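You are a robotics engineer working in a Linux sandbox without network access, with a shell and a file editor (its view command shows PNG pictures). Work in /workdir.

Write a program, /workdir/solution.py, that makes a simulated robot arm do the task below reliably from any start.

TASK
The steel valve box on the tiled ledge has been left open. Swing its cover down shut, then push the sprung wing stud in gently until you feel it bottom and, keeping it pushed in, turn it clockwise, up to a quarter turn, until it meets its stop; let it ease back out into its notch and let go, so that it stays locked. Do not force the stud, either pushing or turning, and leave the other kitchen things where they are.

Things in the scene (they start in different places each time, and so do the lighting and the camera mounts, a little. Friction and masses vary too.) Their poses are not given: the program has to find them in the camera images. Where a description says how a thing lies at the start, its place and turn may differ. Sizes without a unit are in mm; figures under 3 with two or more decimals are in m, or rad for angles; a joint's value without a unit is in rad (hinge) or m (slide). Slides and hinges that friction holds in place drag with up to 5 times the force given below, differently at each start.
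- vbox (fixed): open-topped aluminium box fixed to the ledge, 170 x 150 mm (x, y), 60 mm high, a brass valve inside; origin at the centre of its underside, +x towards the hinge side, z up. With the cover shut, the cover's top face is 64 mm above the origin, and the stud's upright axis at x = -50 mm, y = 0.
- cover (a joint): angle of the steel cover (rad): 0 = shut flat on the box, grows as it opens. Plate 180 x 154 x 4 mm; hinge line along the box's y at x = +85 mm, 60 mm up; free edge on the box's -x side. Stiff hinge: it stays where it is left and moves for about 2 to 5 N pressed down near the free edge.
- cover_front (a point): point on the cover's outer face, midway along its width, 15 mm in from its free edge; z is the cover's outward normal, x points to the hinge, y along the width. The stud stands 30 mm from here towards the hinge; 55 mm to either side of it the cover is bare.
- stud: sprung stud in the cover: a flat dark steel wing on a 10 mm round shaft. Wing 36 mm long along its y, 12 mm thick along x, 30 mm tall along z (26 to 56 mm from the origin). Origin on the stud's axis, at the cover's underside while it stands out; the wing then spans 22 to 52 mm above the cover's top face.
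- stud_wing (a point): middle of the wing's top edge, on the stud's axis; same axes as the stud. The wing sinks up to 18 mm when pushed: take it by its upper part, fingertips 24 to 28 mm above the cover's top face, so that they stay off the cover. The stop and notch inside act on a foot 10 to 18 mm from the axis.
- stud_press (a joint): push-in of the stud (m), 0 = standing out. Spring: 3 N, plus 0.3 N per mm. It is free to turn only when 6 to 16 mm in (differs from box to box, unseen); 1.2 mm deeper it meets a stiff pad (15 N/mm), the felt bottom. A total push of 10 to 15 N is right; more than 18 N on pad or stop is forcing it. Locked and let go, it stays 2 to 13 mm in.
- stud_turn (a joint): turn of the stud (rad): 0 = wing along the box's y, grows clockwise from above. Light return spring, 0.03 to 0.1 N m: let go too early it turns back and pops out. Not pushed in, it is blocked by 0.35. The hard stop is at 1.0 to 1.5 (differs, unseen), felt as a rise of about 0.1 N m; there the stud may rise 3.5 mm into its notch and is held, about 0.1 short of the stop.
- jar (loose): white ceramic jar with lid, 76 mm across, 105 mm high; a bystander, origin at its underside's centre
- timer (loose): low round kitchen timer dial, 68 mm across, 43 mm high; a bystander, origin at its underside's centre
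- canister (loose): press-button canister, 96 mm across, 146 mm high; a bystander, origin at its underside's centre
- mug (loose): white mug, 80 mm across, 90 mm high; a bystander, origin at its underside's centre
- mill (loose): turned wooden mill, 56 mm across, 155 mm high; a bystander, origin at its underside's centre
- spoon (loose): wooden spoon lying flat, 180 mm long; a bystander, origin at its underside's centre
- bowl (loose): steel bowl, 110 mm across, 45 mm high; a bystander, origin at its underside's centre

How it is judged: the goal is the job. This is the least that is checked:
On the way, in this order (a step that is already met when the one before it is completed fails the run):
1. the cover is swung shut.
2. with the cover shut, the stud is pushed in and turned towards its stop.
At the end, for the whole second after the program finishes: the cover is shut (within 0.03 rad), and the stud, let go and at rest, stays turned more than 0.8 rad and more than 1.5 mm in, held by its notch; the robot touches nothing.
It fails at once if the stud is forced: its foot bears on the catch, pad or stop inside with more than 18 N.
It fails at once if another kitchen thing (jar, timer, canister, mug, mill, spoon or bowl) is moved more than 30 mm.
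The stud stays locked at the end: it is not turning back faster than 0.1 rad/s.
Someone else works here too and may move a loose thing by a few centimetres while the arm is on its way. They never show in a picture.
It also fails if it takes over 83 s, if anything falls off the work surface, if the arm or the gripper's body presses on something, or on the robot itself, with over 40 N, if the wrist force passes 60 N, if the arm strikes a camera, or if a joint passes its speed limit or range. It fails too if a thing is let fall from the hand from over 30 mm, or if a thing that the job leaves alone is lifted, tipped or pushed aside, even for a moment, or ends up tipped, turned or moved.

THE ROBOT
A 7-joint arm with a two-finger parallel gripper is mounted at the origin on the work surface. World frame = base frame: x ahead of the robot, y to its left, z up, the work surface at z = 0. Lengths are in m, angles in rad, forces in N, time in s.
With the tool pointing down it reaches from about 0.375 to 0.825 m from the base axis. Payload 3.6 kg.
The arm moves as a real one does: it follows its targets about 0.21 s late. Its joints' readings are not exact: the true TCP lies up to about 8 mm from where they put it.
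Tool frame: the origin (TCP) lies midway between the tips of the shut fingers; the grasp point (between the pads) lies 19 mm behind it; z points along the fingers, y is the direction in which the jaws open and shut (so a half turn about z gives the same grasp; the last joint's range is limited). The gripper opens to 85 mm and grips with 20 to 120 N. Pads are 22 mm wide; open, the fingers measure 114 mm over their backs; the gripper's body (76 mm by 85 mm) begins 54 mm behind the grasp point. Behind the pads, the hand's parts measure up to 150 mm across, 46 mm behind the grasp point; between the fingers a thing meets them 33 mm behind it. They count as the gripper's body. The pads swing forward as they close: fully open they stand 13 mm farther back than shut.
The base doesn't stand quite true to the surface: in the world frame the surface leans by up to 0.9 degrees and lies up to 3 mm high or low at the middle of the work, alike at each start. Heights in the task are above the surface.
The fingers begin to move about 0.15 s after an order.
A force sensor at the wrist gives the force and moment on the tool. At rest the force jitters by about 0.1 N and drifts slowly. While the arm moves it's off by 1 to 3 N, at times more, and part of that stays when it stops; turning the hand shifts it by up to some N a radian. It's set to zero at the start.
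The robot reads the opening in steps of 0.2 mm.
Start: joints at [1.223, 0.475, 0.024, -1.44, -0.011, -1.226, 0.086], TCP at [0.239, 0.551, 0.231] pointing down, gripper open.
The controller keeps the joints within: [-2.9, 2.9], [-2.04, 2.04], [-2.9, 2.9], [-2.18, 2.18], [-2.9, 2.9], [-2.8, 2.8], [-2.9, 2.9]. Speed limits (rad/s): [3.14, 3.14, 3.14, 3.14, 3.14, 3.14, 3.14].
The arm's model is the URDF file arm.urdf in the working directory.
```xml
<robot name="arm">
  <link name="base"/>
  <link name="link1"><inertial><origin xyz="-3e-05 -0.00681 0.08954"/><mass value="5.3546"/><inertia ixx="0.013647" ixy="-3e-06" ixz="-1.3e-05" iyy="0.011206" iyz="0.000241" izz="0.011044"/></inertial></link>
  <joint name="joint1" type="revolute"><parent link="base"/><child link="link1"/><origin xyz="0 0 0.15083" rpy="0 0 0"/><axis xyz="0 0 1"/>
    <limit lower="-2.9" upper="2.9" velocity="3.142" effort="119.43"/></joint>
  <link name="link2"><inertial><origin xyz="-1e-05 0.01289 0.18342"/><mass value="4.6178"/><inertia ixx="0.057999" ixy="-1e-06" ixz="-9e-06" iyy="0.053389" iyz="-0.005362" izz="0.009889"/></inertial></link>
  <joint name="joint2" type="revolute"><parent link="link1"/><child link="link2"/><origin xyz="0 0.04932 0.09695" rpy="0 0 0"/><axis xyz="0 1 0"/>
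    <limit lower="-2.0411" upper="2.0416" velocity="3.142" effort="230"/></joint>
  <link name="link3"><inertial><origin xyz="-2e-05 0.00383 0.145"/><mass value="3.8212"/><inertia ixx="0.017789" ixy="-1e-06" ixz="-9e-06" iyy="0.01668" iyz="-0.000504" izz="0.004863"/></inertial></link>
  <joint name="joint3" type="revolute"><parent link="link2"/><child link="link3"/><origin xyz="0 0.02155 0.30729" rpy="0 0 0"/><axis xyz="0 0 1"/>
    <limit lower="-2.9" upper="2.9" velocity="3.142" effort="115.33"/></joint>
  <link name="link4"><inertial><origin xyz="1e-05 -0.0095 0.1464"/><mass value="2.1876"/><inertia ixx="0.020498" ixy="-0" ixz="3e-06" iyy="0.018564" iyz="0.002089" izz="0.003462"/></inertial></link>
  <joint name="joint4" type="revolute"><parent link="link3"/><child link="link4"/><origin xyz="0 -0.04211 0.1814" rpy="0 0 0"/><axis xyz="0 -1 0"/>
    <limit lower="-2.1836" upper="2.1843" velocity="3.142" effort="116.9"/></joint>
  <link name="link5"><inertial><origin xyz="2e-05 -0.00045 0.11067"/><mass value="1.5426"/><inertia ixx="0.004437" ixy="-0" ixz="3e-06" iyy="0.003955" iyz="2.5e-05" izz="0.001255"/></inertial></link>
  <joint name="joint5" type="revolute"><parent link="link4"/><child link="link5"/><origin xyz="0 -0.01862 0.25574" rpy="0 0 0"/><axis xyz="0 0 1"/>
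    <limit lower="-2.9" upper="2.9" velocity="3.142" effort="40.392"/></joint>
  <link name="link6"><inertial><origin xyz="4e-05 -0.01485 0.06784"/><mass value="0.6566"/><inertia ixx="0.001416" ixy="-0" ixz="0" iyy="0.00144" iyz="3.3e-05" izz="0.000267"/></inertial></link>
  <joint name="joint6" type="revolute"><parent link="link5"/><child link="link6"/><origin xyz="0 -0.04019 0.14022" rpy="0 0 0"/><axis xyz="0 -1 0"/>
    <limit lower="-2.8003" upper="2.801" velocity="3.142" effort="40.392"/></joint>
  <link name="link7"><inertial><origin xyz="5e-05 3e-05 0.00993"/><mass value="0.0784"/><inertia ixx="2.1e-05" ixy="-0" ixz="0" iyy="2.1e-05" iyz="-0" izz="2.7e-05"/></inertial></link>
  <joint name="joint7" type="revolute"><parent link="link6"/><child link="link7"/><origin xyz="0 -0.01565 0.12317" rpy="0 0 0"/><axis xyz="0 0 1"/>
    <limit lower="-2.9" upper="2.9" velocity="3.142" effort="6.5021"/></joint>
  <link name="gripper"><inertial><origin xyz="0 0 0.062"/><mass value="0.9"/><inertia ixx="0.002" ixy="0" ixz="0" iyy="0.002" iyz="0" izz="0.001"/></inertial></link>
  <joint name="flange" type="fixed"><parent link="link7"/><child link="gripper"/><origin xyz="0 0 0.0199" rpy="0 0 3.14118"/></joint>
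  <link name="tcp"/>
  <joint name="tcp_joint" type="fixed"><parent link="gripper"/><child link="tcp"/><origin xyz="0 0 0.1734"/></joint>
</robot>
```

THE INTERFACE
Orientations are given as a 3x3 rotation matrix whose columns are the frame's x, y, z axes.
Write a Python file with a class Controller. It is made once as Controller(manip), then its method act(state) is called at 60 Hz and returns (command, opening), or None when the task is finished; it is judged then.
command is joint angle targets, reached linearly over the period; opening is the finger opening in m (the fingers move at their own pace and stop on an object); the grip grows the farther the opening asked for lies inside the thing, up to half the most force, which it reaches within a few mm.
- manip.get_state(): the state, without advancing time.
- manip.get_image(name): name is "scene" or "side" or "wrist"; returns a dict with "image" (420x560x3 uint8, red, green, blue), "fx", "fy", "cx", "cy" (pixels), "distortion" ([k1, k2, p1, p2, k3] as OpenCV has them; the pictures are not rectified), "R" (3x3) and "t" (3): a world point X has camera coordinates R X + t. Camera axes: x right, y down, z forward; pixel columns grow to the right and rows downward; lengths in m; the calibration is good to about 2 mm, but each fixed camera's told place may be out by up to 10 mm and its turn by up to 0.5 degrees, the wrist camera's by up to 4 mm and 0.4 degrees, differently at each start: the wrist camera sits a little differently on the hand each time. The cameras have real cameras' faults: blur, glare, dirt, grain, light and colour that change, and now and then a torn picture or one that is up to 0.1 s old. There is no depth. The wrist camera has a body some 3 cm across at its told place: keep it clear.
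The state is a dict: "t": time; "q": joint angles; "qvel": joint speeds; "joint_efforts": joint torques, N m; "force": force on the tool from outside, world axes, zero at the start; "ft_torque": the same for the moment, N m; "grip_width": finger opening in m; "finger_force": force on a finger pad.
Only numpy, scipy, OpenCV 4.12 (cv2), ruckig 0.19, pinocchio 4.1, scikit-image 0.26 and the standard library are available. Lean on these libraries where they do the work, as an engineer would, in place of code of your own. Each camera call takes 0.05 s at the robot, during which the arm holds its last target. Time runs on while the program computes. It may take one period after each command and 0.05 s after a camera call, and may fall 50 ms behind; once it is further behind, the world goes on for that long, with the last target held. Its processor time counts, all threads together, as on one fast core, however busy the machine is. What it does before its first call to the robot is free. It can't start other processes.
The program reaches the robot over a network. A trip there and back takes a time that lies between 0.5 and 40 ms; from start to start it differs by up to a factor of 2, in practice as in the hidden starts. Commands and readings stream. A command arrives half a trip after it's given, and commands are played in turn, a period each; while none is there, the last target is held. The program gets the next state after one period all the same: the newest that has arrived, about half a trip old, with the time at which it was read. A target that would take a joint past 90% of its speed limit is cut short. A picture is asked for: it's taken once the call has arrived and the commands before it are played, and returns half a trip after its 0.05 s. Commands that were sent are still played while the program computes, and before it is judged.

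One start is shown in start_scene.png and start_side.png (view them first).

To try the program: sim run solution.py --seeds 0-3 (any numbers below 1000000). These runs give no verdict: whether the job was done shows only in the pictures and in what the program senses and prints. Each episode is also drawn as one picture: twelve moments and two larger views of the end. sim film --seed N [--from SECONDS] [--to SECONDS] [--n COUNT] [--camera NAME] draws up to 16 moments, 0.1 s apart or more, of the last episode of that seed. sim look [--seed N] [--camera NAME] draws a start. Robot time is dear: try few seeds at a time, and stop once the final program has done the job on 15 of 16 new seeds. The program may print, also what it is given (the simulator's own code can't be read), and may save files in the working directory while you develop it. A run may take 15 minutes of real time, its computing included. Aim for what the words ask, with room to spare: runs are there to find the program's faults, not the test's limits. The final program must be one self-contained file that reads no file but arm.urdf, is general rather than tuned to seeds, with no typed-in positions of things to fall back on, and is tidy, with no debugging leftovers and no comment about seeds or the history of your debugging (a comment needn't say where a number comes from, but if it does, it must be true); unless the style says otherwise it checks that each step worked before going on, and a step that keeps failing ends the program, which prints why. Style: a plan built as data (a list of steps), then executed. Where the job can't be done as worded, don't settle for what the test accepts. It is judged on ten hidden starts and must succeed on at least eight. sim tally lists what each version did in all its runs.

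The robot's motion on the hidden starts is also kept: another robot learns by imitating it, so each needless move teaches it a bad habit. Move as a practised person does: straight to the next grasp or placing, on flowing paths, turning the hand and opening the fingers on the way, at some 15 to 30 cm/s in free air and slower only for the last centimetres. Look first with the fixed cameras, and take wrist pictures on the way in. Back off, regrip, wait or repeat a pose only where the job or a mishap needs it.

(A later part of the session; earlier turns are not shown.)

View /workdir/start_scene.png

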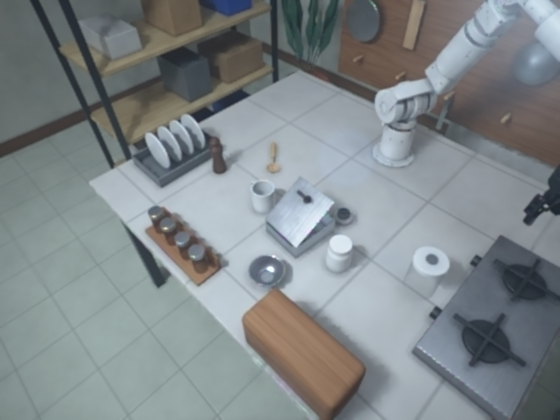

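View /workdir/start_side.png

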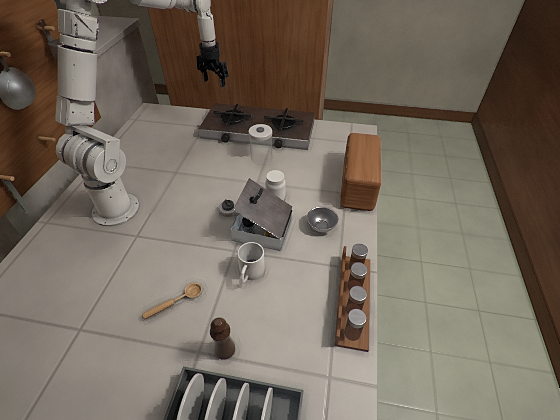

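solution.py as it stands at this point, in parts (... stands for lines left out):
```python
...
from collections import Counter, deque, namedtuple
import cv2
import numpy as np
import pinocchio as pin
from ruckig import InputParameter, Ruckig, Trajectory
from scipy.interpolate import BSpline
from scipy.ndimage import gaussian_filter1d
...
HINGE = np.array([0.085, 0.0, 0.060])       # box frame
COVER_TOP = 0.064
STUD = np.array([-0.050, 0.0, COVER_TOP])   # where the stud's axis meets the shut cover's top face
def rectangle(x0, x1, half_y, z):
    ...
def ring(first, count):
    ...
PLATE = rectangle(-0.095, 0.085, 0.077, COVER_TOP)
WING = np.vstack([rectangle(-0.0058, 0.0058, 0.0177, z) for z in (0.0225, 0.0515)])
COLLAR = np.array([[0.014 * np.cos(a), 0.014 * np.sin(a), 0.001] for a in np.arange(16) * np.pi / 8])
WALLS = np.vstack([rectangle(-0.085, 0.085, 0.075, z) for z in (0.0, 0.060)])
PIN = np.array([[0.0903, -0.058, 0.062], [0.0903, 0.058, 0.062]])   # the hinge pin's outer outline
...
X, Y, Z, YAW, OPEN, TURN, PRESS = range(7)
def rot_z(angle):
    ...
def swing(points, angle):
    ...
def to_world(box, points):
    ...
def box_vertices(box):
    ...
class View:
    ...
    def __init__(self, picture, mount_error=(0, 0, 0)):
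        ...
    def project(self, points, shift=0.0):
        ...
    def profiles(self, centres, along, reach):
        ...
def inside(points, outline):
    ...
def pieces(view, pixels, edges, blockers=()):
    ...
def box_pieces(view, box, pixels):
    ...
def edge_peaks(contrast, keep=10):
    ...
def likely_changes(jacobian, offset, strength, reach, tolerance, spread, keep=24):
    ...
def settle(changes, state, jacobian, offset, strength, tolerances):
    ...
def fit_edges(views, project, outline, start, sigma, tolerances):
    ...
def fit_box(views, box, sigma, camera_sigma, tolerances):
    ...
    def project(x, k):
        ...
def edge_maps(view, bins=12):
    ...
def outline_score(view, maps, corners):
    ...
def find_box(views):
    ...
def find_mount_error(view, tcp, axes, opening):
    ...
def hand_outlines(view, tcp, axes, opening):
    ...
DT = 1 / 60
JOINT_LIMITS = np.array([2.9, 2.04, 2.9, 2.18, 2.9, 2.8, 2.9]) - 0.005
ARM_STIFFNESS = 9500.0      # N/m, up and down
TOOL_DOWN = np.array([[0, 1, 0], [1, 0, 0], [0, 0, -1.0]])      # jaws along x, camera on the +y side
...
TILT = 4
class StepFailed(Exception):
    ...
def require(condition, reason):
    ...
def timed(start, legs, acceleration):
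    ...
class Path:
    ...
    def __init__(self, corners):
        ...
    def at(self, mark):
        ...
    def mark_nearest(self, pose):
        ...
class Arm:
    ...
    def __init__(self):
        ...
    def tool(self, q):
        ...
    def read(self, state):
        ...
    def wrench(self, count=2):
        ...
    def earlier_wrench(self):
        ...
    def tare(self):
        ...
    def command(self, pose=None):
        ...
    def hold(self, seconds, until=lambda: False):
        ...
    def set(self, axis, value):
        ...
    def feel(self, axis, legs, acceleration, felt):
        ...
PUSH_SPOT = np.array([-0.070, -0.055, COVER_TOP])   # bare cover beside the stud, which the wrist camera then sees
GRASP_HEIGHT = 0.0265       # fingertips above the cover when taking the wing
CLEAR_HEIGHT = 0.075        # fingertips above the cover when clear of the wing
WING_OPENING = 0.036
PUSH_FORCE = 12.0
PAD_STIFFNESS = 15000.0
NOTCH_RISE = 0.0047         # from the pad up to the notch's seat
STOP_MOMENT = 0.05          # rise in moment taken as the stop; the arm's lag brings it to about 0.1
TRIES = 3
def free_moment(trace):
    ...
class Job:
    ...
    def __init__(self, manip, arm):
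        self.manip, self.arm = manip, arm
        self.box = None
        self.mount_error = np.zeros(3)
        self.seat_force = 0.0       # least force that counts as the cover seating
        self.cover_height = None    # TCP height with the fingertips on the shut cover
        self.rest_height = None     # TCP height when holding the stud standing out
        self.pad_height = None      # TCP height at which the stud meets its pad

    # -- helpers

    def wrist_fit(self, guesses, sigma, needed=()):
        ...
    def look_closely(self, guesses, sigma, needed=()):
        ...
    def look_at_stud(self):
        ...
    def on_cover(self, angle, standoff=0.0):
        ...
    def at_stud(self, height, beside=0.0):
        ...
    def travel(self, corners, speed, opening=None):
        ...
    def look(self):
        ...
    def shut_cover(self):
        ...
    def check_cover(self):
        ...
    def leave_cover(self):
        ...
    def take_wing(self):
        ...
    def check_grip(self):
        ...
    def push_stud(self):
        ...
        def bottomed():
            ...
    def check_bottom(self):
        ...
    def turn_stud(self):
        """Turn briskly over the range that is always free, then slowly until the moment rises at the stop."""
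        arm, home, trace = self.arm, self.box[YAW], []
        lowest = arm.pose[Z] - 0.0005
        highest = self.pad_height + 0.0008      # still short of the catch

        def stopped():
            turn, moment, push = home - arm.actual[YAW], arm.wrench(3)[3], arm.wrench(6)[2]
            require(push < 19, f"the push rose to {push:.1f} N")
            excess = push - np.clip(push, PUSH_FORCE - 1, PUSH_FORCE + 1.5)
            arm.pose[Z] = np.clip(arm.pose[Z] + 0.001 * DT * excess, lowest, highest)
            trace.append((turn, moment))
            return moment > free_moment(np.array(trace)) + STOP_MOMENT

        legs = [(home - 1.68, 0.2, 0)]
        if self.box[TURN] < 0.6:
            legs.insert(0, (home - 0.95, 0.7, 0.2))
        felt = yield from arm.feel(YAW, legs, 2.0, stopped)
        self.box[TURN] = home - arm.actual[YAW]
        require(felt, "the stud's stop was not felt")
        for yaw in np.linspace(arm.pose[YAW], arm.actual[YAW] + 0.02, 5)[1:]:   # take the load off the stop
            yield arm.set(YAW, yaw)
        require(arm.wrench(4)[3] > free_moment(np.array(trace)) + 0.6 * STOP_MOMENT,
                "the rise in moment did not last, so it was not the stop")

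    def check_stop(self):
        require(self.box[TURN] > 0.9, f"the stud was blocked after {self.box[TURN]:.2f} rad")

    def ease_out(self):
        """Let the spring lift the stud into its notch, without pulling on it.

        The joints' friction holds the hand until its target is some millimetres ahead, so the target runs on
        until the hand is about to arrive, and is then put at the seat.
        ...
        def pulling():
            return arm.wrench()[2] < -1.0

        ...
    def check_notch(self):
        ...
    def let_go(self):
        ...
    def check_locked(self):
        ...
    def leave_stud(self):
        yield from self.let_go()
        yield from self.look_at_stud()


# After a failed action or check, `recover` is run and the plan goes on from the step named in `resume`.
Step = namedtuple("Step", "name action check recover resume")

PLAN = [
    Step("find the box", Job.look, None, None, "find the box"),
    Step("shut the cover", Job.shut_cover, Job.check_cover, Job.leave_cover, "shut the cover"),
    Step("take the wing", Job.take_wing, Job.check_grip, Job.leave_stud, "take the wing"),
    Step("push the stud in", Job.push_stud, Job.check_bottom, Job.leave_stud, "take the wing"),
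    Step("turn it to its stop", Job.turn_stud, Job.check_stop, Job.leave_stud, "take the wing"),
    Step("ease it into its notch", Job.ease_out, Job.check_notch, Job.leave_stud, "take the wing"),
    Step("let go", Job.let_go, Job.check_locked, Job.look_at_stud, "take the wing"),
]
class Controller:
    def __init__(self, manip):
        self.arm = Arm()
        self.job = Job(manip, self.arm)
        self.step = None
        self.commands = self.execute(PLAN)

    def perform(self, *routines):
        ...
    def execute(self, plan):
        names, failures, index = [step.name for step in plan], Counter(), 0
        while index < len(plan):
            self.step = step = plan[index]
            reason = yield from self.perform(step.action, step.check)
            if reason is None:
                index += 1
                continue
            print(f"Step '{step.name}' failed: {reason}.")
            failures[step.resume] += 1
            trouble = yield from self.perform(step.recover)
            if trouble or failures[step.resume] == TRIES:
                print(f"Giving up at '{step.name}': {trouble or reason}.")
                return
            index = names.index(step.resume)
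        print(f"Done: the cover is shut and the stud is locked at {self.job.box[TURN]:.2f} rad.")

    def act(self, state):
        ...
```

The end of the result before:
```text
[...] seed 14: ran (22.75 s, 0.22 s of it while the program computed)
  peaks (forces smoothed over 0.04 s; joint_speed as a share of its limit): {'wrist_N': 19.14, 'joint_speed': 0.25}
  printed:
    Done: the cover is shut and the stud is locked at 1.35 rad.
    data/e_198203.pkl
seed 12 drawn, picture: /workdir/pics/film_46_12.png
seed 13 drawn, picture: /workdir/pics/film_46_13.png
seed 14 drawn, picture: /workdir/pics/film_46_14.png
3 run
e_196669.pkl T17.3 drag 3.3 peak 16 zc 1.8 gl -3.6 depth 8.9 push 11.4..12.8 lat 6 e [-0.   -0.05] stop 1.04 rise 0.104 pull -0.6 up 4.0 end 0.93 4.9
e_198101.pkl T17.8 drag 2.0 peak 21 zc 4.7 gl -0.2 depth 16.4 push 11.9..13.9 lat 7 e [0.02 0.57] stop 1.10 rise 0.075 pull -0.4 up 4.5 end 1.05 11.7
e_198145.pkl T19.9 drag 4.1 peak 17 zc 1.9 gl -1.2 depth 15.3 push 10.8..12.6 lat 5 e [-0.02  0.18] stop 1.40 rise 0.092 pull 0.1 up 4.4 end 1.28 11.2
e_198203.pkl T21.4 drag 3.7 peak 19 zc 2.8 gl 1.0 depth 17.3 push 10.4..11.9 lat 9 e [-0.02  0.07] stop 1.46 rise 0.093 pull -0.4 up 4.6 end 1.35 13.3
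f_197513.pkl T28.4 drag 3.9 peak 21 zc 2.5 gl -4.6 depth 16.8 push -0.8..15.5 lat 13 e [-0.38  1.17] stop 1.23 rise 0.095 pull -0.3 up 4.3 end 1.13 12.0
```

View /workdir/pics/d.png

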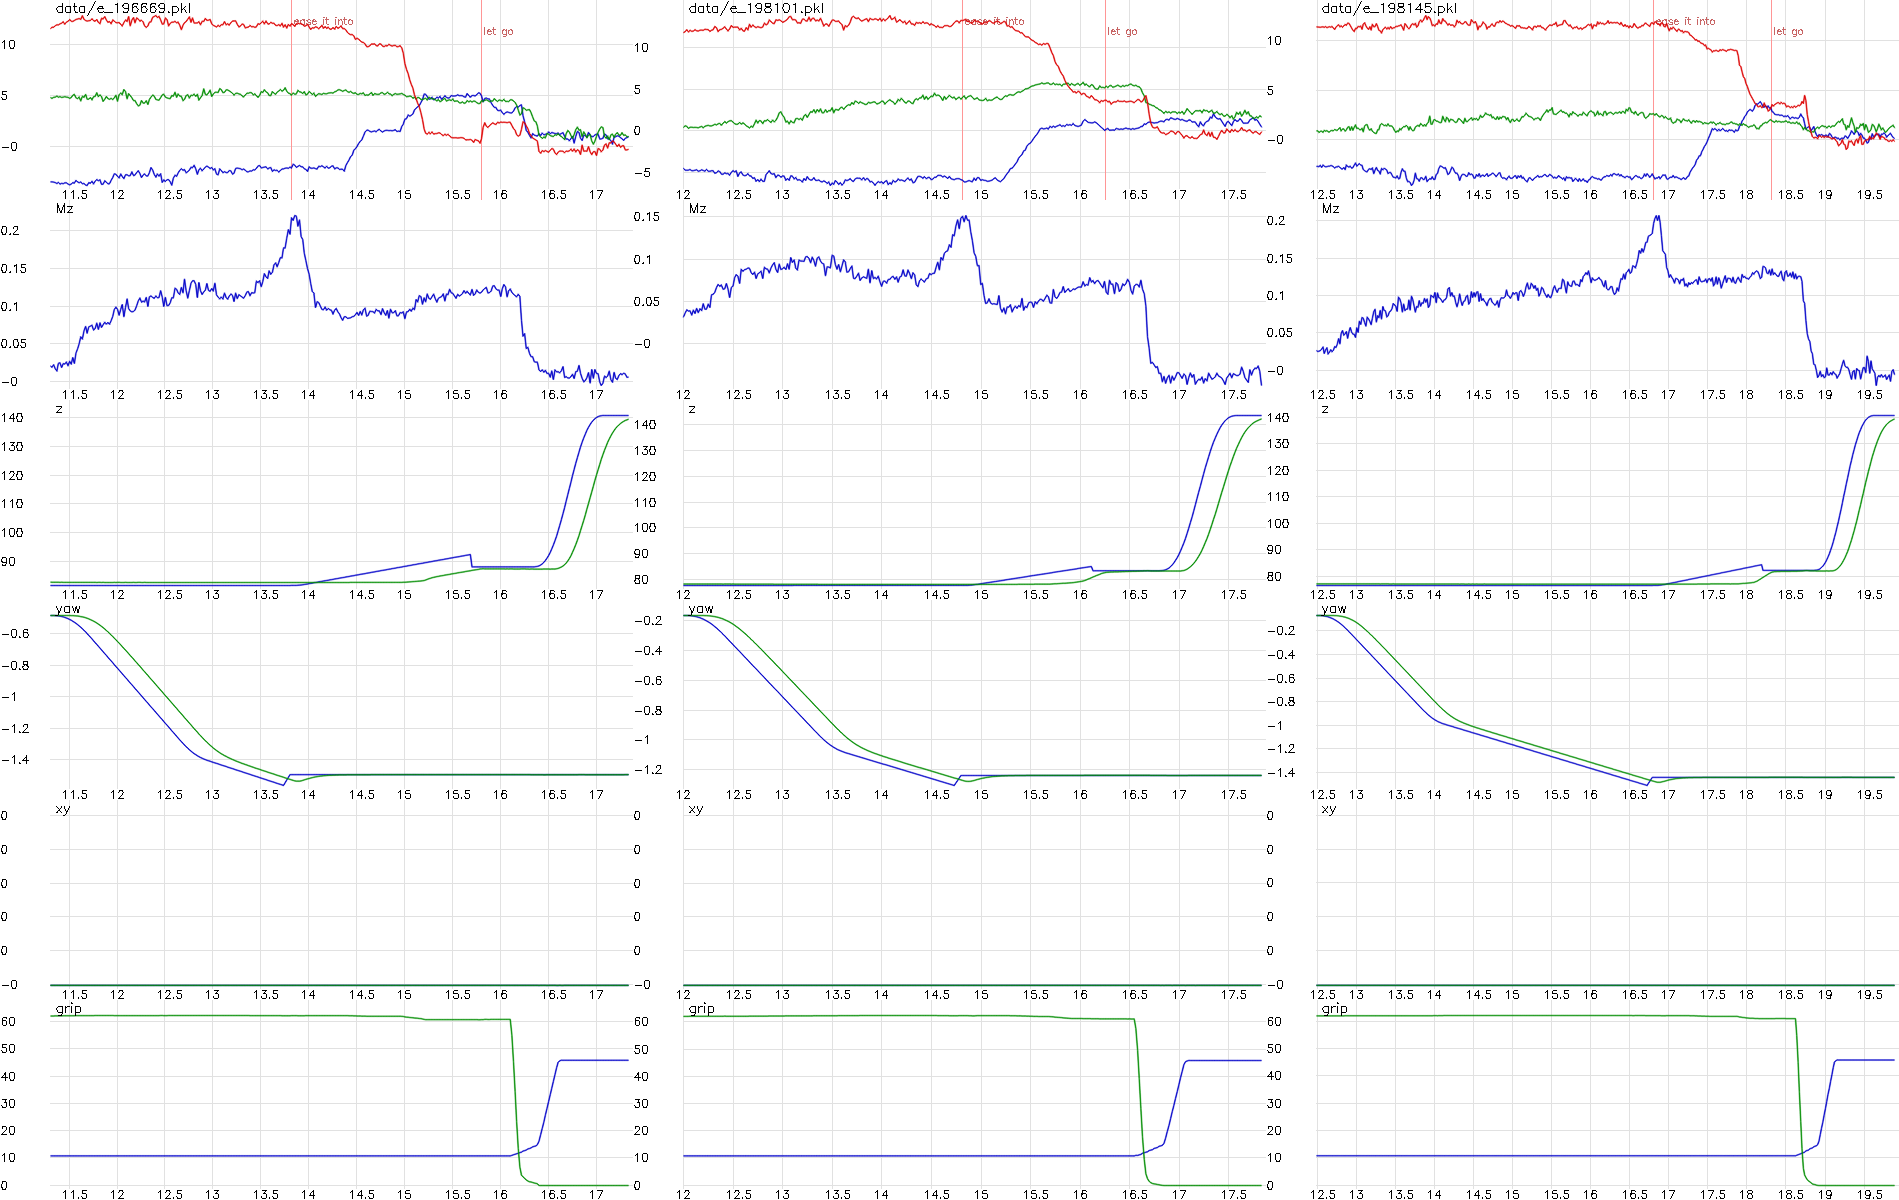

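```bash
cd /workdir; python3 - <<'E'
s=open('solution.py').read()
s=s.replace("return arm.wrench()[2] < -1.0","return arm.wrench()[2] < -1.5")
s=s.replace('''at which the stud meets its pad
''','''at which the stud meets its pad
        self.most_push = 0.0        # greatest push on the stud while turning it
        self.stop_moment = 0.0      # rise in moment felt at the stop
''')
s=s.replace('''            require(push < 19,''','''            self.most_push = max(self.most_push, push)
            require(push < 19,''')
s=s.replace('''        require(arm.wrench(4)[3] > free_moment(np.array(trace)) + 0.6 * STOP_MOMENT,
                "the rise in moment did not last, so it was not the stop")
''','''        self.stop_moment = arm.wrench(4)[3] - free_moment(np.array(trace))
''').replace('''    def check_stop(self):
''','''    def check_stop(self):
        require(self.stop_moment > 0.6 * STOP_MOMENT, "the rise in moment did not last, so it was not the stop")
''')
s=s.replace('''        print(f"Done: the cover is shut and the stud is locked at {self.job.box[TURN]:.2f} rad.")''','''        print(self.job.report())''')
s=s.replace('''        yield from self.let_go()
        yield from self.look_at_stud()
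''','''        yield from self.let_go()
        yield from self.look_at_stud()

    def report(self):
        return (f"Done: the cover is shut and the stud locked at {self.box[TURN]:.2f} rad, "
                f"{1000 * self.box[PRESS]:.1f} mm in (pushed with up to {self.most_push:.1f} N, "
                f"stop felt as {self.stop_moment:.2f} N m).")
''')
s=s.replace("        self.step = None\n","").replace("self.step = step = plan[index]","step = plan[index]")
open('solution.py','w').write(s)
E
cat solution.py; awk 'length>120' solution.py; sim film --seed 12 --from 2 --to 9.5 --n 16 --camera side
```

```text
"""Shut the valve box's cover, then push its wing stud in, turn it to its stop and leave it locked.

The box is found by fitting a wire model to edges in the two fixed cameras and refined with the wrist
camera on the way in. The cover's seat and the stud's bottom, stop and notch are found by feel.
The job itself is the list PLAN at the end of the file.
"""
from collections import Counter, deque, namedtuple

import cv2
import numpy as np
import pinocchio as pin
from ruckig import InputParameter, Ruckig, Trajectory
from scipy.interpolate import BSpline
from scipy.ndimage import gaussian_filter1d

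cv2.setNumThreads(1)

# ---------------------------------------------------------------- geometry

HINGE = np.array([0.085, 0.0, 0.060])       # box frame
COVER_TOP = 0.064
STUD = np.array([-0.050, 0.0, COVER_TOP])   # where the stud's axis meets the shut cover's top face


def rectangle(x0, x1, half_y, z):
    return np.array([[x0, -half_y, z], [x1, -half_y, z], [x1, half_y, z], [x0, half_y, z]])


def ring(first, count):
    """Index pairs that join `count` consecutive vertices into a loop."""
    return [(first + i, first + (i + 1) % count) for i in range(count)]


PLATE = rectangle(-0.095, 0.085, 0.077, COVER_TOP)
WING = np.vstack([rectangle(-0.0058, 0.0058, 0.0177, z) for z in (0.0225, 0.0515)])
COLLAR = np.array([[0.014 * np.cos(a), 0.014 * np.sin(a), 0.001] for a in np.arange(16) * np.pi / 8])
WALLS = np.vstack([rectangle(-0.085, 0.085, 0.075, z) for z in (0.0, 0.060)])
PIN = np.array([[0.0903, -0.058, 0.062], [0.0903, 0.058, 0.062]])   # the hinge pin's outer outline

# A box estimate is a vector: origin, turn about z, cover angle, stud turn, stud push-in.
X, Y, Z, YAW, OPEN, TURN, PRESS = range(7)


def rot_z(angle):
    c, s = np.cos(angle), np.sin(angle)
    return np.array([[c, -s, 0], [s, c, 0], [0, 0, 1]])


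def swing(points, angle):
    """Where points of the shut cover lie in the box frame when it is open by `angle`."""
    c, s = np.cos(angle), np.sin(angle)
    return (points - HINGE) @ np.array([[c, 0, -s], [0, 1, 0], [s, 0, c]]) + HINGE


def to_world(box, points):
    return points @ rot_z(box[YAW]).T + box[:3]


def box_vertices(box):
    """World vertices of the plate (0-3), wing (4-11), collar (12-27), walls (28-35) and hinge pin (36-37)."""
    wing = WING @ rot_z(-box[TURN]).T + STUD - [0, 0, box[PRESS]]
    cover = swing(np.vstack([PLATE, wing, COLLAR + STUD]), box[OPEN])
    return to_world(box, np.vstack([cover, WALLS, PIN]))


# ---------------------------------------------------------------- vision

class View:
    """A rectified picture (log brightness) with its pinhole camera."""

    def __init__(self, picture, mount_error=(0, 0, 0)):
        self.K = np.array([[picture["fx"], 0, picture["cx"]], [0, picture["fy"], picture["cy"]], [0, 0, 1]])
        self.R = np.asarray(picture["R"])
        self.t = np.asarray(picture["t"]) + mount_error
        self.eye = -self.R.T @ self.t
        self.size = picture["image"].shape[1::-1]
        maps = cv2.initUndistortRectifyMap(self.K, np.asarray(picture["distortion"], float), None,
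                                           self.K, self.size, cv2.CV_16SC2)
        rectified = cv2.remap(picture["image"], *maps, cv2.INTER_LINEAR, borderMode=cv2.BORDER_REPLICATE)
        self.image = cv2.LUT(rectified, np.log(np.arange(256, dtype=np.float32) + 12))
        self.hidden = []        # convex outlines of what blocks the view

    def project(self, points, shift=0.0):
        p = (points @ self.R.T + self.t + shift) @ self.K.T
        return p[..., :2] / p[..., 2:]

    def profiles(self, centres, along, reach):
        """Edge contrast at -reach..reach pixels across each short piece of line."""
        across = along[:, ::-1] * [-1, 1] / np.linalg.norm(along, axis=1, keepdims=True)
        grid = (centres[:, None, None] + np.linspace(-0.4, 0.4, 7)[:, None, None] * along[:, None, None]
                + np.arange(-reach, reach + 1)[:, None] * across[:, None, None]).astype(np.float32)
        strips = cv2.remap(self.image, grid.reshape(-1, 2 * reach + 1, 2), None, cv2.INTER_LINEAR,
                           borderMode=cv2.BORDER_REPLICATE)
        strips = strips.reshape(len(centres), 7, -1, 3).mean(axis=1)
        slope = gaussian_filter1d(strips, 1.0, axis=1, order=1, mode="nearest")
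        return np.sqrt((slope ** 2).mean(axis=2)), across


def inside(points, outline):
    hull = cv2.convexHull(outline.astype(np.float32))
    return np.array([cv2.pointPolygonTest(hull, (float(u), float(v)), True) > -1.0 for u, v in points], bool)


def pieces(view, pixels, edges, blockers=()):
    """Cut edges into short pieces and keep those in sight: rows of (vertex, vertex, place, share)."""
    rows = []
    for i, j in edges:
        length = np.linalg.norm(pixels[j] - pixels[i])
        count = int(np.clip(length / 12, 1, 16))
        if length > 4:
            rows += [(i, j, (k + 0.5) / count, 1 / count) for k in range(count)]
    rows = np.array(rows).reshape(-1, 4)
    a, b = pixels[rows[:, 0].astype(int)], pixels[rows[:, 1].astype(int)]
    centres = a + rows[:, 2:3] * (b - a)
    seen = np.all((centres > 16) & (centres < np.subtract(view.size, 16)), axis=1)
    for outline in [*blockers, *view.hidden]:
        seen &= ~inside(centres, outline)
    return rows[seen]


def box_pieces(view, box, pixels):
    """The visible edges by part. On the hinge side the pin's outline stands in for the plate's edge."""
    hull = 4 + cv2.convexHull(pixels[4:12].astype(np.float32), returnPoints=False).ravel()
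    wing = {tuple(sorted(edge)) for edge in [*zip(hull, np.roll(hull, -1)), *ring(8, 4)]}
    eye = (view.eye - box[:3]) @ rot_z(box[YAW])
    facing = (eye[1] < -0.075, eye[0] > 0.085, eye[1] > 0.075, eye[0] < -0.085)
    walls = set()
    for (i, j), faces in zip(ring(28, 4), facing):
        if faces:
            walls |= {(i, j), (i, i + 4), (j, j + 4), (i + 4, j + 4)}
    return {"plate": pieces(view, pixels, [(2, 3), (3, 0), (0, 1), (36, 37)], [pixels[4:12]]),
            "wing": pieces(view, pixels, sorted(wing)),
            "collar": pieces(view, pixels, ring(12, 16), [pixels[4:12]]),
            "walls": pieces(view, pixels, sorted(walls), [pixels[:4]])}


def edge_peaks(contrast, keep=10):
    """Offsets (pixels) and strengths (0 to 1) of the strongest edges in each contrast profile."""
    left, mid, right = contrast[:, :-2], contrast[:, 1:-1], contrast[:, 2:]
    strength = np.where((mid > left) & (mid >= right), mid ** 2 / (mid ** 2 + 0.015 ** 2), 0.0)
    strength *= np.sqrt(mid / (contrast.max(axis=1, keepdims=True) + 1e-9))
    offset = (np.arange(mid.shape[1]) - mid.shape[1] // 2
              + np.clip(0.5 * (right - left) / np.maximum(2 * mid - left - right, 1e-9), -0.5, 0.5))
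    best = np.argsort(-strength, axis=1)[:, :keep]
    return np.take_along_axis(offset, best, 1), np.take_along_axis(strength, best, 1)


def likely_changes(jacobian, offset, strength, reach, tolerance, spread, keep=24):
    """Of many draws from the prior, those that bring the most pieces onto edges."""
    steps = np.arange(-reach, reach + 1)
    response = (strength[:, None] * np.exp(-0.5 * ((steps[:, None] - offset[:, None]) / tolerance) ** 2)).max(axis=2)
    response[:, [0, -1]] = 0
    draws = spread * np.random.default_rng(0).standard_normal((4000, jacobian.shape[1]))
    columns = np.clip(draws @ jacobian.T + reach + 0.5, 0, 2 * reach).astype(int)
    score = response[np.arange(len(offset)), columns].mean(axis=1) - 0.002 * (draws ** 2).sum(axis=1)
    return draws[np.argsort(-score)[:keep]]


def settle(changes, state, jacobian, offset, strength, tolerances):
    """Reweighted least squares from each of several changes. Returns the best and each piece's support."""
    for tolerance in tolerances:
        vote = strength * np.exp(-0.5 * ((offset - (changes @ jacobian.T)[..., None]) / tolerance) ** 2)
        support, target = vote.max(axis=2), offset[np.arange(len(offset)), vote.argmax(axis=2)]
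        weighted = jacobian.T * support[:, None] / (2 * tolerance ** 2)
        changes = np.linalg.solve(weighted @ jacobian + np.eye(len(state)),
                                  weighted @ target[..., None] - state[:, None])[..., 0]
    best = np.argmax(support.mean(axis=1) - 0.002 * ((state + changes) ** 2).sum(axis=1))
    return changes[best], support[best]


def fit_edges(views, project, outline, start, sigma, tolerances):
    """Fit a wire model to the edges in the pictures, in rounds of shrinking tolerance (pixels).

    project(x, k) gives the model's vertices in view k and outline(x, k, pixels) its visible pieces by
    part. `start` and `sigma` are the prior (sigma 0 holds a parameter); all but the last two rounds search it.
    Returns the parameters and, by part, how well picture edges support them (0 to 1).
    """
    start, sigma = np.asarray(start, float), np.asarray(sigma, float)
    basis = np.diag(sigma)[sigma > 0]
    state = np.zeros(len(basis))
    for round_, tolerance in enumerate(tolerances):
        x = start + state @ basis
        searching = round_ < len(tolerances) - 2
        reach = int(tolerance * (11 if searching else 3)) + 2
        contrast, jacobian, parts = [], [], []
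        for k, view in enumerate(views):
            pixels = project(x, k)
            moves = np.stack([project(x + 0.01 * b, k) - pixels for b in basis], axis=-1) / 0.01
            by_part = outline(x, k, pixels)
            rows = np.vstack(list(by_part.values()))
            if not len(rows):
                return start, dict.fromkeys(by_part, 0.0)
            i, j, place = rows[:, 0].astype(int), rows[:, 1].astype(int), rows[:, 2:3]
            span = pixels[j] - pixels[i]
            profile, across = view.profiles(pixels[i] + place * span, rows[:, 3:] * span, reach)
            contrast.append(profile)
            jacobian.append(np.einsum("nd,ndp->np", across, moves[i] + place[..., None] * (moves[j] - moves[i])))
            parts += [name for name, part in by_part.items() for _ in part]
        edges = (np.vstack(jacobian), *edge_peaks(np.vstack(contrast)))
        changes = np.zeros((1, len(basis)))
        if searching:
            changes = np.vstack([changes, likely_changes(*edges, reach, tolerance, 1.5 / (1 + round_))])
        change, support = settle(changes, state, *edges,
                                 tolerance * np.array([1.5, 1, 1, 0.7, 0.6] if searching else [1, 1, 1, 1]))
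        state = state + change
    parts = np.array(parts)
    quality = {name: float(support[parts == name].mean()) if name in parts else 0.0 for name in by_part}
    return start + state @ basis, quality


def fit_box(views, box, sigma, camera_sigma, tolerances):
    """Refine a box estimate; each camera may stand sideways off its told place by about camera_sigma."""
    def project(x, k):
        return views[k].project(box_vertices(x), np.append(x[7 + 2 * k:9 + 2 * k], 0))

    slack = np.full(2 * len(views), camera_sigma)
    x, quality = fit_edges(views, project, lambda x, k, pixels: box_pieces(views[k], x, pixels),
                           np.append(box, 0 * slack), np.append(sigma, slack), tolerances)
    return x[:7], quality


def edge_maps(view, bins=12):
    """For each edge direction, how strong an edge lies within three pixels."""
    grey = cv2.GaussianBlur(cv2.cvtColor(view.image, cv2.COLOR_RGB2GRAY), (0, 0), 1.0)
    gx, gy = (cv2.Sobel(grey, cv2.CV_32F, *d, scale=1 / 8) for d in ((1, 0), (0, 1)))
    size = cv2.magnitude(gx, gy) + 1e-6
    disc = cv2.getStructuringElement(cv2.MORPH_ELLIPSE, (7, 7))
    maps = np.zeros((bins, *grey.shape), np.float32)
    for k in range(bins):
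        angle = k * np.pi / bins
        agree = cv2.pow(cv2.addWeighted(gx, -np.sin(angle), gy, np.cos(angle), 0) / size, 8)
        edges = cv2.GaussianBlur(agree * size / (size + 0.03), (0, 0), 1.0)
        maps[k, 1:-1, 1:-1] = cv2.dilate(edges, disc)[1:-1, 1:-1]
    return maps


def outline_score(view, maps, corners):
    """How well each quadrilateral (n x 4 x 3) lies on picture edges."""
    bins, height, width = maps.shape
    p = corners.reshape(-1, 3) @ (view.K @ view.R).T.astype(np.float32) + (view.K @ view.t).astype(np.float32)
    u, v = ((p[:, i] / p[:, 2] + 0.5).reshape(-1, 4) for i in (0, 1))
    du, dv = np.roll(u, -1, axis=1) - u, np.roll(v, -1, axis=1) - v
    layer = np.rint(np.arctan2(dv, du) * (bins / np.pi)).astype(np.int32) % bins * (height * width)
    total = 0
    for place in (0.1, 0.3, 0.5, 0.7, 0.9):
        column = np.clip(u + place * du, 0, width - 1).astype(np.int32)
        row = np.clip(v + place * dv, 0, height - 1).astype(np.int32)
        total = total + maps.take(layer + row * width + column)
    return np.sqrt(total / 5).mean(axis=1)


def find_box(views):
    """Search the arm's reach in front of it for the cover's outline; fit the likeliest places, keep the best."""
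    places = np.mgrid[0.36:0.80:0.018, -0.36:0.36:0.018, 0:1].reshape(3, -1).T
    places = places[np.linalg.norm(places, axis=1) < 0.825]
    shapes = np.mgrid[-1.2:1.21:0.15, 0.15:1.3:0.15].reshape(2, -1).T
    outlines = np.array([swing(PLATE, angle) @ rot_z(yaw).T for yaw, angle in shapes])
    corners = (outlines[:, None] + places[:, None]).astype(np.float32).reshape(-1, 4, 3)
    score = sum(outline_score(view, edge_maps(view), corners) for view in views)
    order = np.argsort(-score)[:3000]
    fits = []
    while len(order) and len(fits) < 10:
        shape, place = divmod(order[0], len(places))
        fits.append(fit_box(views, np.r_[places[place], shapes[shape], 0, 0],
                            [0.012, 0.012, 0.002, 0.08, 0.08, 0, 0], 0.008, (2.0, 1.5, 1.0)))
        order = order[np.linalg.norm(corners[order] - corners[order[0]], axis=2).max(axis=1) > 0.035]
    return max(fits, key=lambda fit: 2 * fit[1]["plate"] + fit[1]["walls"] + 0.5 * fit[1]["wing"])


def find_mount_error(view, tcp, axes, opening):
    """How far the wrist camera sits off its told place (camera axes), from the fully open pads in its picture."""
    near, far, inner, outer, tip = 0.012, -0.010, opening / 2, opening / 2 + 0.0075, -0.014     # tool frame
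    pad = np.array([[near, outer, -0.030], [near, outer, tip], [near, inner, tip],
                    [far, inner, tip], [far, inner, -0.045]])
    corners = np.vstack([pad, pad * [1, -1, 1]]) @ axes.T + tcp
    edges = [(first + i, first + i + 1) for first in (0, 5) for i in range(4)]
    error, quality = fit_edges([view], lambda x, k: view.project(corners, x),
                               lambda x, k, pixels: {"pads": pieces(view, pixels, edges)},
                               np.zeros(3), np.full(3, 0.003), (3.0, 2.0, 1.5))
    return error, quality["pads"]


def hand_outlines(view, tcp, axes, opening):
    """Outlines that cover the fingers and their links in a wrist picture."""
    half = opening / 2
    finger = np.array([[x, half + y, z] for x in (-0.014, 0.014) for y in (-0.003, 0.017) for z in (0.002, -0.05)])
    links = np.array([[x, y, z] for x in (-0.018, 0.018) for y, z in
< truncated lines 288-459 >
...sh on the stud while turning it
        self.stop_moment = 0.0      # rise in moment felt at the stop

    # -- helpers

    def wrist_fit(self, guesses, sigma, needed=()):
        """Fit the box to a new wrist picture. Keeps the fit if two parts, and all needed ones, show well."""
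        view = View(self.manip.get_image("wrist"), self.mount_error)
        state = self.manip.get_state()
        view.hidden = hand_outlines(view, *self.arm.tool(state["q"]), state["grip_width"])
        fits = [fit_box([view], guess, sigma, 0, (6.0, 4.0, 2.5, 1.5)) for guess in guesses]
        box, quality = max(fits, key=lambda fit: fit[1]["plate"] + fit[1]["wing"] + 0.5 * fit[1]["collar"])
        shown = {part for part in ("plate", "wing", "collar") if quality[part] > 0.45}
        good = len(shown) >= 2 and shown.issuperset(needed)
        if good:
            self.box = box
        return good

    def look_closely(self, guesses, sigma, needed=()):
        for _ in range(4):
            if self.wrist_fit(guesses, sigma, needed):
                return
            yield from self.arm.hold(0.1)
        raise StepFailed("the wrist camera does not make out the cover and stud")

    def look_at_stud(self):
        """Find the stud's turn and depth: about as last held, or sprung back."""
        turn, press = max(self.box[TURN] - 0.1, 0), self.box[PRESS]
        guesses = [np.r_[self.box[:TURN], stud] for stud in ((turn, press), (0, 0))]
        yield from self.look_closely(guesses, [0.002, 0.002, 0.002, 0.01, 0.01, 0.12, 0.002], ["wing"])
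        if self.box[TURN] < 0.2:
            self.box[TURN:] = 0

    def on_cover(self, angle, standoff=0.0):
        """Hand pose for pushing the cover at this angle, leaning half as far as it does where the reach allows."""
        spot = swing(PUSH_SPOT, angle)
        radius = np.linalg.norm(to_world(self.box, spot)[:2])
        tilt = np.clip(angle / 2, max((0.42 - radius) / 0.25, 0), max((0.74 - radius) / 0.42, 0))
        tip = spot + standoff * np.array([np.sin(tilt), 0, np.cos(tilt)])
        return np.r_[to_world(self.box, tip), self.box[YAW], tilt]

    def at_stud(self, height, beside=0.0):
        """Hand pose with the jaws across the wing, a shade clockwise so as not to wring it against its rest."""
        place = to_world(self.box, STUD + [0, beside, 0])
        return np.r_[place[:2], self.cover_height + height, self.box[YAW] - self.box[TURN] - 0.02, 0]

    def travel(self, corners, speed, opening=None):
        """Move along a rounded path and arrive; the fingers take the opening once the hand has got going."""
        arm = self.arm
        path = Path([arm.pose, *corners])
        for mark in timed(0, [(path.length, speed, 0)], 0.5):
            if opening is not None and mark > 0.004:
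                arm.opening = opening
            yield arm.command(path.at(mark))
            require(mark < 0.035 or np.linalg.norm(arm.wrench(4)[:3]) < 20, "the hand met something on its way")
        yield from arm.hold(1.0, lambda: np.linalg.norm(arm.actual[:3] - arm.pose[:3]) < 0.0015)

    # -- the box and its cover

    def look(self):
        """Find the box with the fixed cameras, and the wrist camera's true place from the open fingers."""
        arm = self.arm
        views = [View(self.manip.get_image(name)) for name in ("scene", "side")]
        for _ in range(3):
            error, quality = find_mount_error(View(self.manip.get_image("wrist")), *arm.tool(arm.state["q"]),
                                              arm.state["grip_width"])
            if quality > 0.6:
                self.mount_error = error
                break
        self.box, quality = find_box(views)
        yield arm.command()
        require(quality["plate"] > 0.55 and quality["walls"] > 0.35, "the fixed cameras do not show the box")

    def shut_cover(self):
        """One stroke: over to the cover, onto its face and round the hinge until it seats."""
        arm, angle = self.arm, max(self.box[OPEN], 0.3)
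        above = self.on_cover(angle, 0.11)
        lead = above + (arm.pose - above) * 0.2 / max(0.4, np.linalg.norm((arm.pose - above)[:3]))
        arc = [self.on_cover(a) for a in np.linspace(angle + 0.05, -0.12, 14)]
        path = Path([arm.pose, lead, above, self.on_cover(angle + 0.05, 0.03), *arc])
        glance, touch, low, landing = (path.mark_nearest(pose) for pose in (
            self.on_cover(angle, 0.06), self.on_cover(angle), self.on_cover(0.15), self.on_cover(0.058)))
        legs = [(glance, 0.27, 0.07), (touch, 0.08, 0.06), (landing, 0.09, 0.009), (path.length, 0.009, 0)]
        arm.opening = 0.0
        shift, correction = np.zeros(5), None
        for mark in timed(0, legs, 0.4):
            if correction is not None:
                shift += np.clip(0.1 * (correction - shift), -0.0007, 0.0007)
            yield arm.command(path.at(mark) + shift)
            if mark > glance and correction is None:
                planned, level = self.on_cover(angle / 2), self.box[Z]
                yield from self.look_closely([self.box], [0.008, 0.008, 0.003, 0.03, 0.04, 0, 0])
                self.box[Z] = max(self.box[Z], level)       # a late picture makes the box look too low
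                correction = self.on_cover(angle / 2) - planned
            force = arm.wrench()[:3]
            if mark > low and force[2] > max(arm.earlier_wrench()[2] + 6, self.seat_force):
                self.cover_height = arm.actual[Z]
                yield arm.set(Z, self.cover_height - 0.001)
                return
            require(np.linalg.norm(force) < (42 if mark > glance else 20), "the hand met too much resistance")
        raise StepFailed("the cover's seat was not felt")

    def check_cover(self):
        """The seat must have been felt at the rim's height, with the cover seen lying flat under the fingers."""
        level = self.cover_height - COVER_TOP
        require(level < self.box[Z] + 0.010, "the cover stopped above the rim")
        guess = np.r_[self.box[:2], level - 0.001, self.box[YAW], 0, 0, 0]
        yield from self.look_closely([guess], [0.004, 0.004, 0.0015, 0.015, 0.01, 0, 0])
        require(abs(self.box[OPEN]) < 0.03, "the cover is seen ajar")

    def leave_cover(self):
        """Back off, see how far the cover is still open, and press harder next time."""
        goal = self.arm.pose.copy()
        goal[Z] = max(goal[Z] + 0.02, self.on_cover(max(self.box[OPEN], 0.3), 0.12)[Z])
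        yield from self.travel([(self.arm.pose + goal) / 2, goal], 0.15)
        guesses = [np.r_[self.box[:OPEN], a, 0, 0] for a in np.arange(0, 1.2, 0.12)]
        yield from self.look_closely(guesses, [0.01, 0.01, 0.003, 0.04, 0.05, 0, 0])
        self.seat_force = 28.0

    # -- the stud

    def take_wing(self):
        """Open the fingers on the way, bring them astride the wing and pinch it."""
        arm, height = self.arm, GRASP_HEIGHT - self.box[PRESS]
        if arm.actual[Z] < self.cover_height + 0.01:    # from the cover beside it: up, then in from its end
            way = [arm.pose + [0, 0, 0.02, 0, 0], self.at_stud(height, PUSH_SPOT[1]), self.at_stud(height, -0.03)]
        else:
            way = [self.at_stud(CLEAR_HEIGHT), self.at_stud(CLEAR_HEIGHT - 0.015)]
        yield from self.travel([*way, self.at_stud(height)], 0.12, WING_OPENING)
        arm.opening = 0.004
        yield from arm.hold(0.6, lambda: arm.state["grip_width"] < 0.02)
        arm.tare()
        yield from arm.hold(0.15)
        self.rest_height = arm.actual[Z] + self.box[PRESS]

    def check_grip(self):
        width = self.arm.state["grip_width"]
        require(0.008 < width < 0.015, f"the fingers closed to {1000 * width:.1f} mm, not on the wing")

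    def push_stud(self):
        """Push in until the force steps up at the pad, then bring the push to PUSH_FORCE."""
        arm, top = self.arm, self.rest_height

        def bottomed():
            push, deep = arm.wrench()[2], top - arm.actual[Z] > 0.006
            return push > PUSH_FORCE or (deep and push > arm.earlier_wrench()[2] + 2.5)

        legs = [(top - 0.021, 0.0045, 0)]
        if not self.box[PRESS]:
            legs.insert(0, (top - 0.005, 0.012, 0.0045))
        require((yield from arm.feel(Z, legs, 0.08, bottomed)), "the stud's bottom was not felt")
        spring = arm.earlier_wrench()[2]
        self.pad_height = arm.actual[Z] + (arm.wrench()[2] - spring) / PAD_STIFFNESS
        yield arm.set(Z, self.pad_height - (PUSH_FORCE - spring) * (1 / PAD_STIFFNESS + 1 / ARM_STIFFNESS))
        yield from arm.hold(0.3, lambda: arm.wrench()[2] > PUSH_FORCE - 0.5)
        yield from arm.feel(Z, [(arm.pose[Z] - 0.001, 0.001, 0)], 0.08, lambda: arm.wrench()[2] > PUSH_FORCE - 0.5)

    def check_bottom(self):
        depth, push = self.rest_height - self.pad_height, self.arm.wrench()[2]
        require(depth > 0.0055, f"the stud stopped only {1000 * depth:.1f} mm in")
        require(9.5 < push < 16, f"the push came to {push:.1f} N")

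    def turn_stud(self):
        """Turn briskly over the range that is always free, then slowly until the moment rises at the stop."""
        arm, home, trace = self.arm, self.box[YAW], []
        lowest = arm.pose[Z] - 0.0005
        highest = self.pad_height + 0.0008      # still short of the catch

        def stopped():
            turn, moment, push = home - arm.actual[YAW], arm.wrench(3)[3], arm.wrench(6)[2]
            self.most_push = max(self.most_push, push)
            require(push < 19, f"the push rose to {push:.1f} N")
            excess = push - np.clip(push, PUSH_FORCE - 1, PUSH_FORCE + 1.5)
            arm.pose[Z] = np.clip(arm.pose[Z] + 0.001 * DT * excess, lowest, highest)
            trace.append((turn, moment))
            return moment > free_moment(np.array(trace)) + STOP_MOMENT

        legs = [(home - 1.68, 0.2, 0)]
        if self.box[TURN] < 0.6:
            legs.insert(0, (home - 0.95, 0.7, 0.2))
        felt = yield from arm.feel(YAW, legs, 2.0, stopped)
        self.box[TURN] = home - arm.actual[YAW]
        require(felt, "the stud's stop was not felt")
        for yaw in np.linspace(arm.pose[YAW], arm.actual[YAW] + 0.02, 5)[1:]:   # take the load off the stop
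            yield arm.set(YAW, yaw)
        self.stop_moment = arm.wrench(4)[3] - free_moment(np.array(trace))

    def check_stop(self):
        require(self.stop_moment > 0.6 * STOP_MOMENT, "the rise in moment did not last, so it was not the stop")
        require(self.box[TURN] > 0.9, f"the stud was blocked after {self.box[TURN]:.2f} rad")

    def ease_out(self):
        """Let the spring lift the stud into its notch, without pulling on it.

        The joints' friction holds the hand until its target is some millimetres ahead, so the target runs on
        until the hand is about to arrive, and is then put at the seat.
        """
        arm, seat = self.arm, self.pad_height + NOTCH_RISE

        def pulling():
            return arm.wrench()[2] < -1.5

        for _ in range(3):
            yield from arm.feel(Z, [(seat + 0.008, 0.006, 0)], 0.08,
                                lambda: pulling() or arm.actual[Z] + 0.14 * arm.climb > seat - 0.0004)
            if not pulling():
                yield arm.set(Z, seat)
                yield from arm.hold(0.25, lambda: pulling() or arm.actual[Z] > seat - 0.0007)
            if pulling():
                yield arm.set(Z, arm.actual[Z] - 0.001)
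                break
            if arm.actual[Z] > seat - 0.0015:
                break
        self.box[PRESS] = self.rest_height - arm.actual[Z]

    def check_notch(self):
        rise = self.arm.actual[Z] - self.pad_height
        require(rise > 0.0028, f"the stud rose only {1000 * rise:.1f} mm, so it is not in its notch")

    def let_go(self):
        """Loosen the fingers gently, so that the wing settles with them, then open them and rise clear."""
        arm = self.arm
        for opening in np.linspace(0.009, 0.015, 24):
            arm.opening = max(arm.opening, opening)
            yield arm.command()
        arm.opening = 0.046
        yield from arm.hold(1.0, lambda: arm.state["grip_width"] > 0.014)
        goal = arm.pose.copy()
        goal[Z] = max(self.cover_height + CLEAR_HEIGHT, goal[Z] + 0.002)
        yield from self.travel([(arm.pose + goal) / 2, goal], 0.15)

    def check_locked(self):
        yield from self.look_at_stud()
        require(self.box[TURN] > 0.8, f"the stud turned back to {self.box[TURN]:.2f} rad")

    def leave_stud(self):
        yield from self.let_go()
        yield from self.look_at_stud()

    def report(self):
        return (f"Done: the cover is shut and the stud locked at {self.box[TURN]:.2f} rad, "
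                f"{1000 * self.box[PRESS]:.1f} mm in (pushed with up to {self.most_push:.1f} N, "
                f"stop felt as {self.stop_moment:.2f} N m).")


# After a failed action or check, `recover` is run and the plan goes on from the step named in `resume`.
Step = namedtuple("Step", "name action check recover resume")

PLAN = [
    Step("find the box", Job.look, None, None, "find the box"),
    Step("shut the cover", Job.shut_cover, Job.check_cover, Job.leave_cover, "shut the cover"),
    Step("take the wing", Job.take_wing, Job.check_grip, Job.leave_stud, "take the wing"),
    Step("push the stud in", Job.push_stud, Job.check_bottom, Job.leave_stud, "take the wing"),
    Step("turn it to its stop", Job.turn_stud, Job.check_stop, Job.leave_stud, "take the wing"),
    Step("ease it into its notch", Job.ease_out, Job.check_notch, Job.leave_stud, "take the wing"),
    Step("let go", Job.let_go, Job.check_locked, Job.look_at_stud, "take the wing"),
]


class Controller:
    def __init__(self, manip):
        self.arm = Arm()
        self.job = Job(manip, self.arm)
        self.commands = self.execute(PLAN)

    def perform(self, *routines):
        """Run routines of the job in turn. Returns the reason if one fails."""
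        try:
            for routine in filter(None, routines):
                yield from routine(self.job) or ()
        except StepFailed as failure:
            return str(failure)
        return None

    def execute(self, plan):
        names, failures, index = [step.name for step in plan], Counter(), 0
        while index < len(plan):
            step = plan[index]
            reason = yield from self.perform(step.action, step.check)
            if reason is None:
                index += 1
                continue
            print(f"Step '{step.name}' failed: {reason}.")
            failures[step.resume] += 1
            trouble = yield from self.perform(step.recover)
            if trouble or failures[step.resume] == TRIES:
                print(f"Giving up at '{step.name}': {trouble or reason}.")
                return
            index = names.index(step.resume)
        print(self.job.report())

    def act(self, state):
        self.arm.read(state)
        return next(self.commands, None)
picture: /workdir/pics/part_0_12.png
```

View /workdir/pics/part_0_12.png

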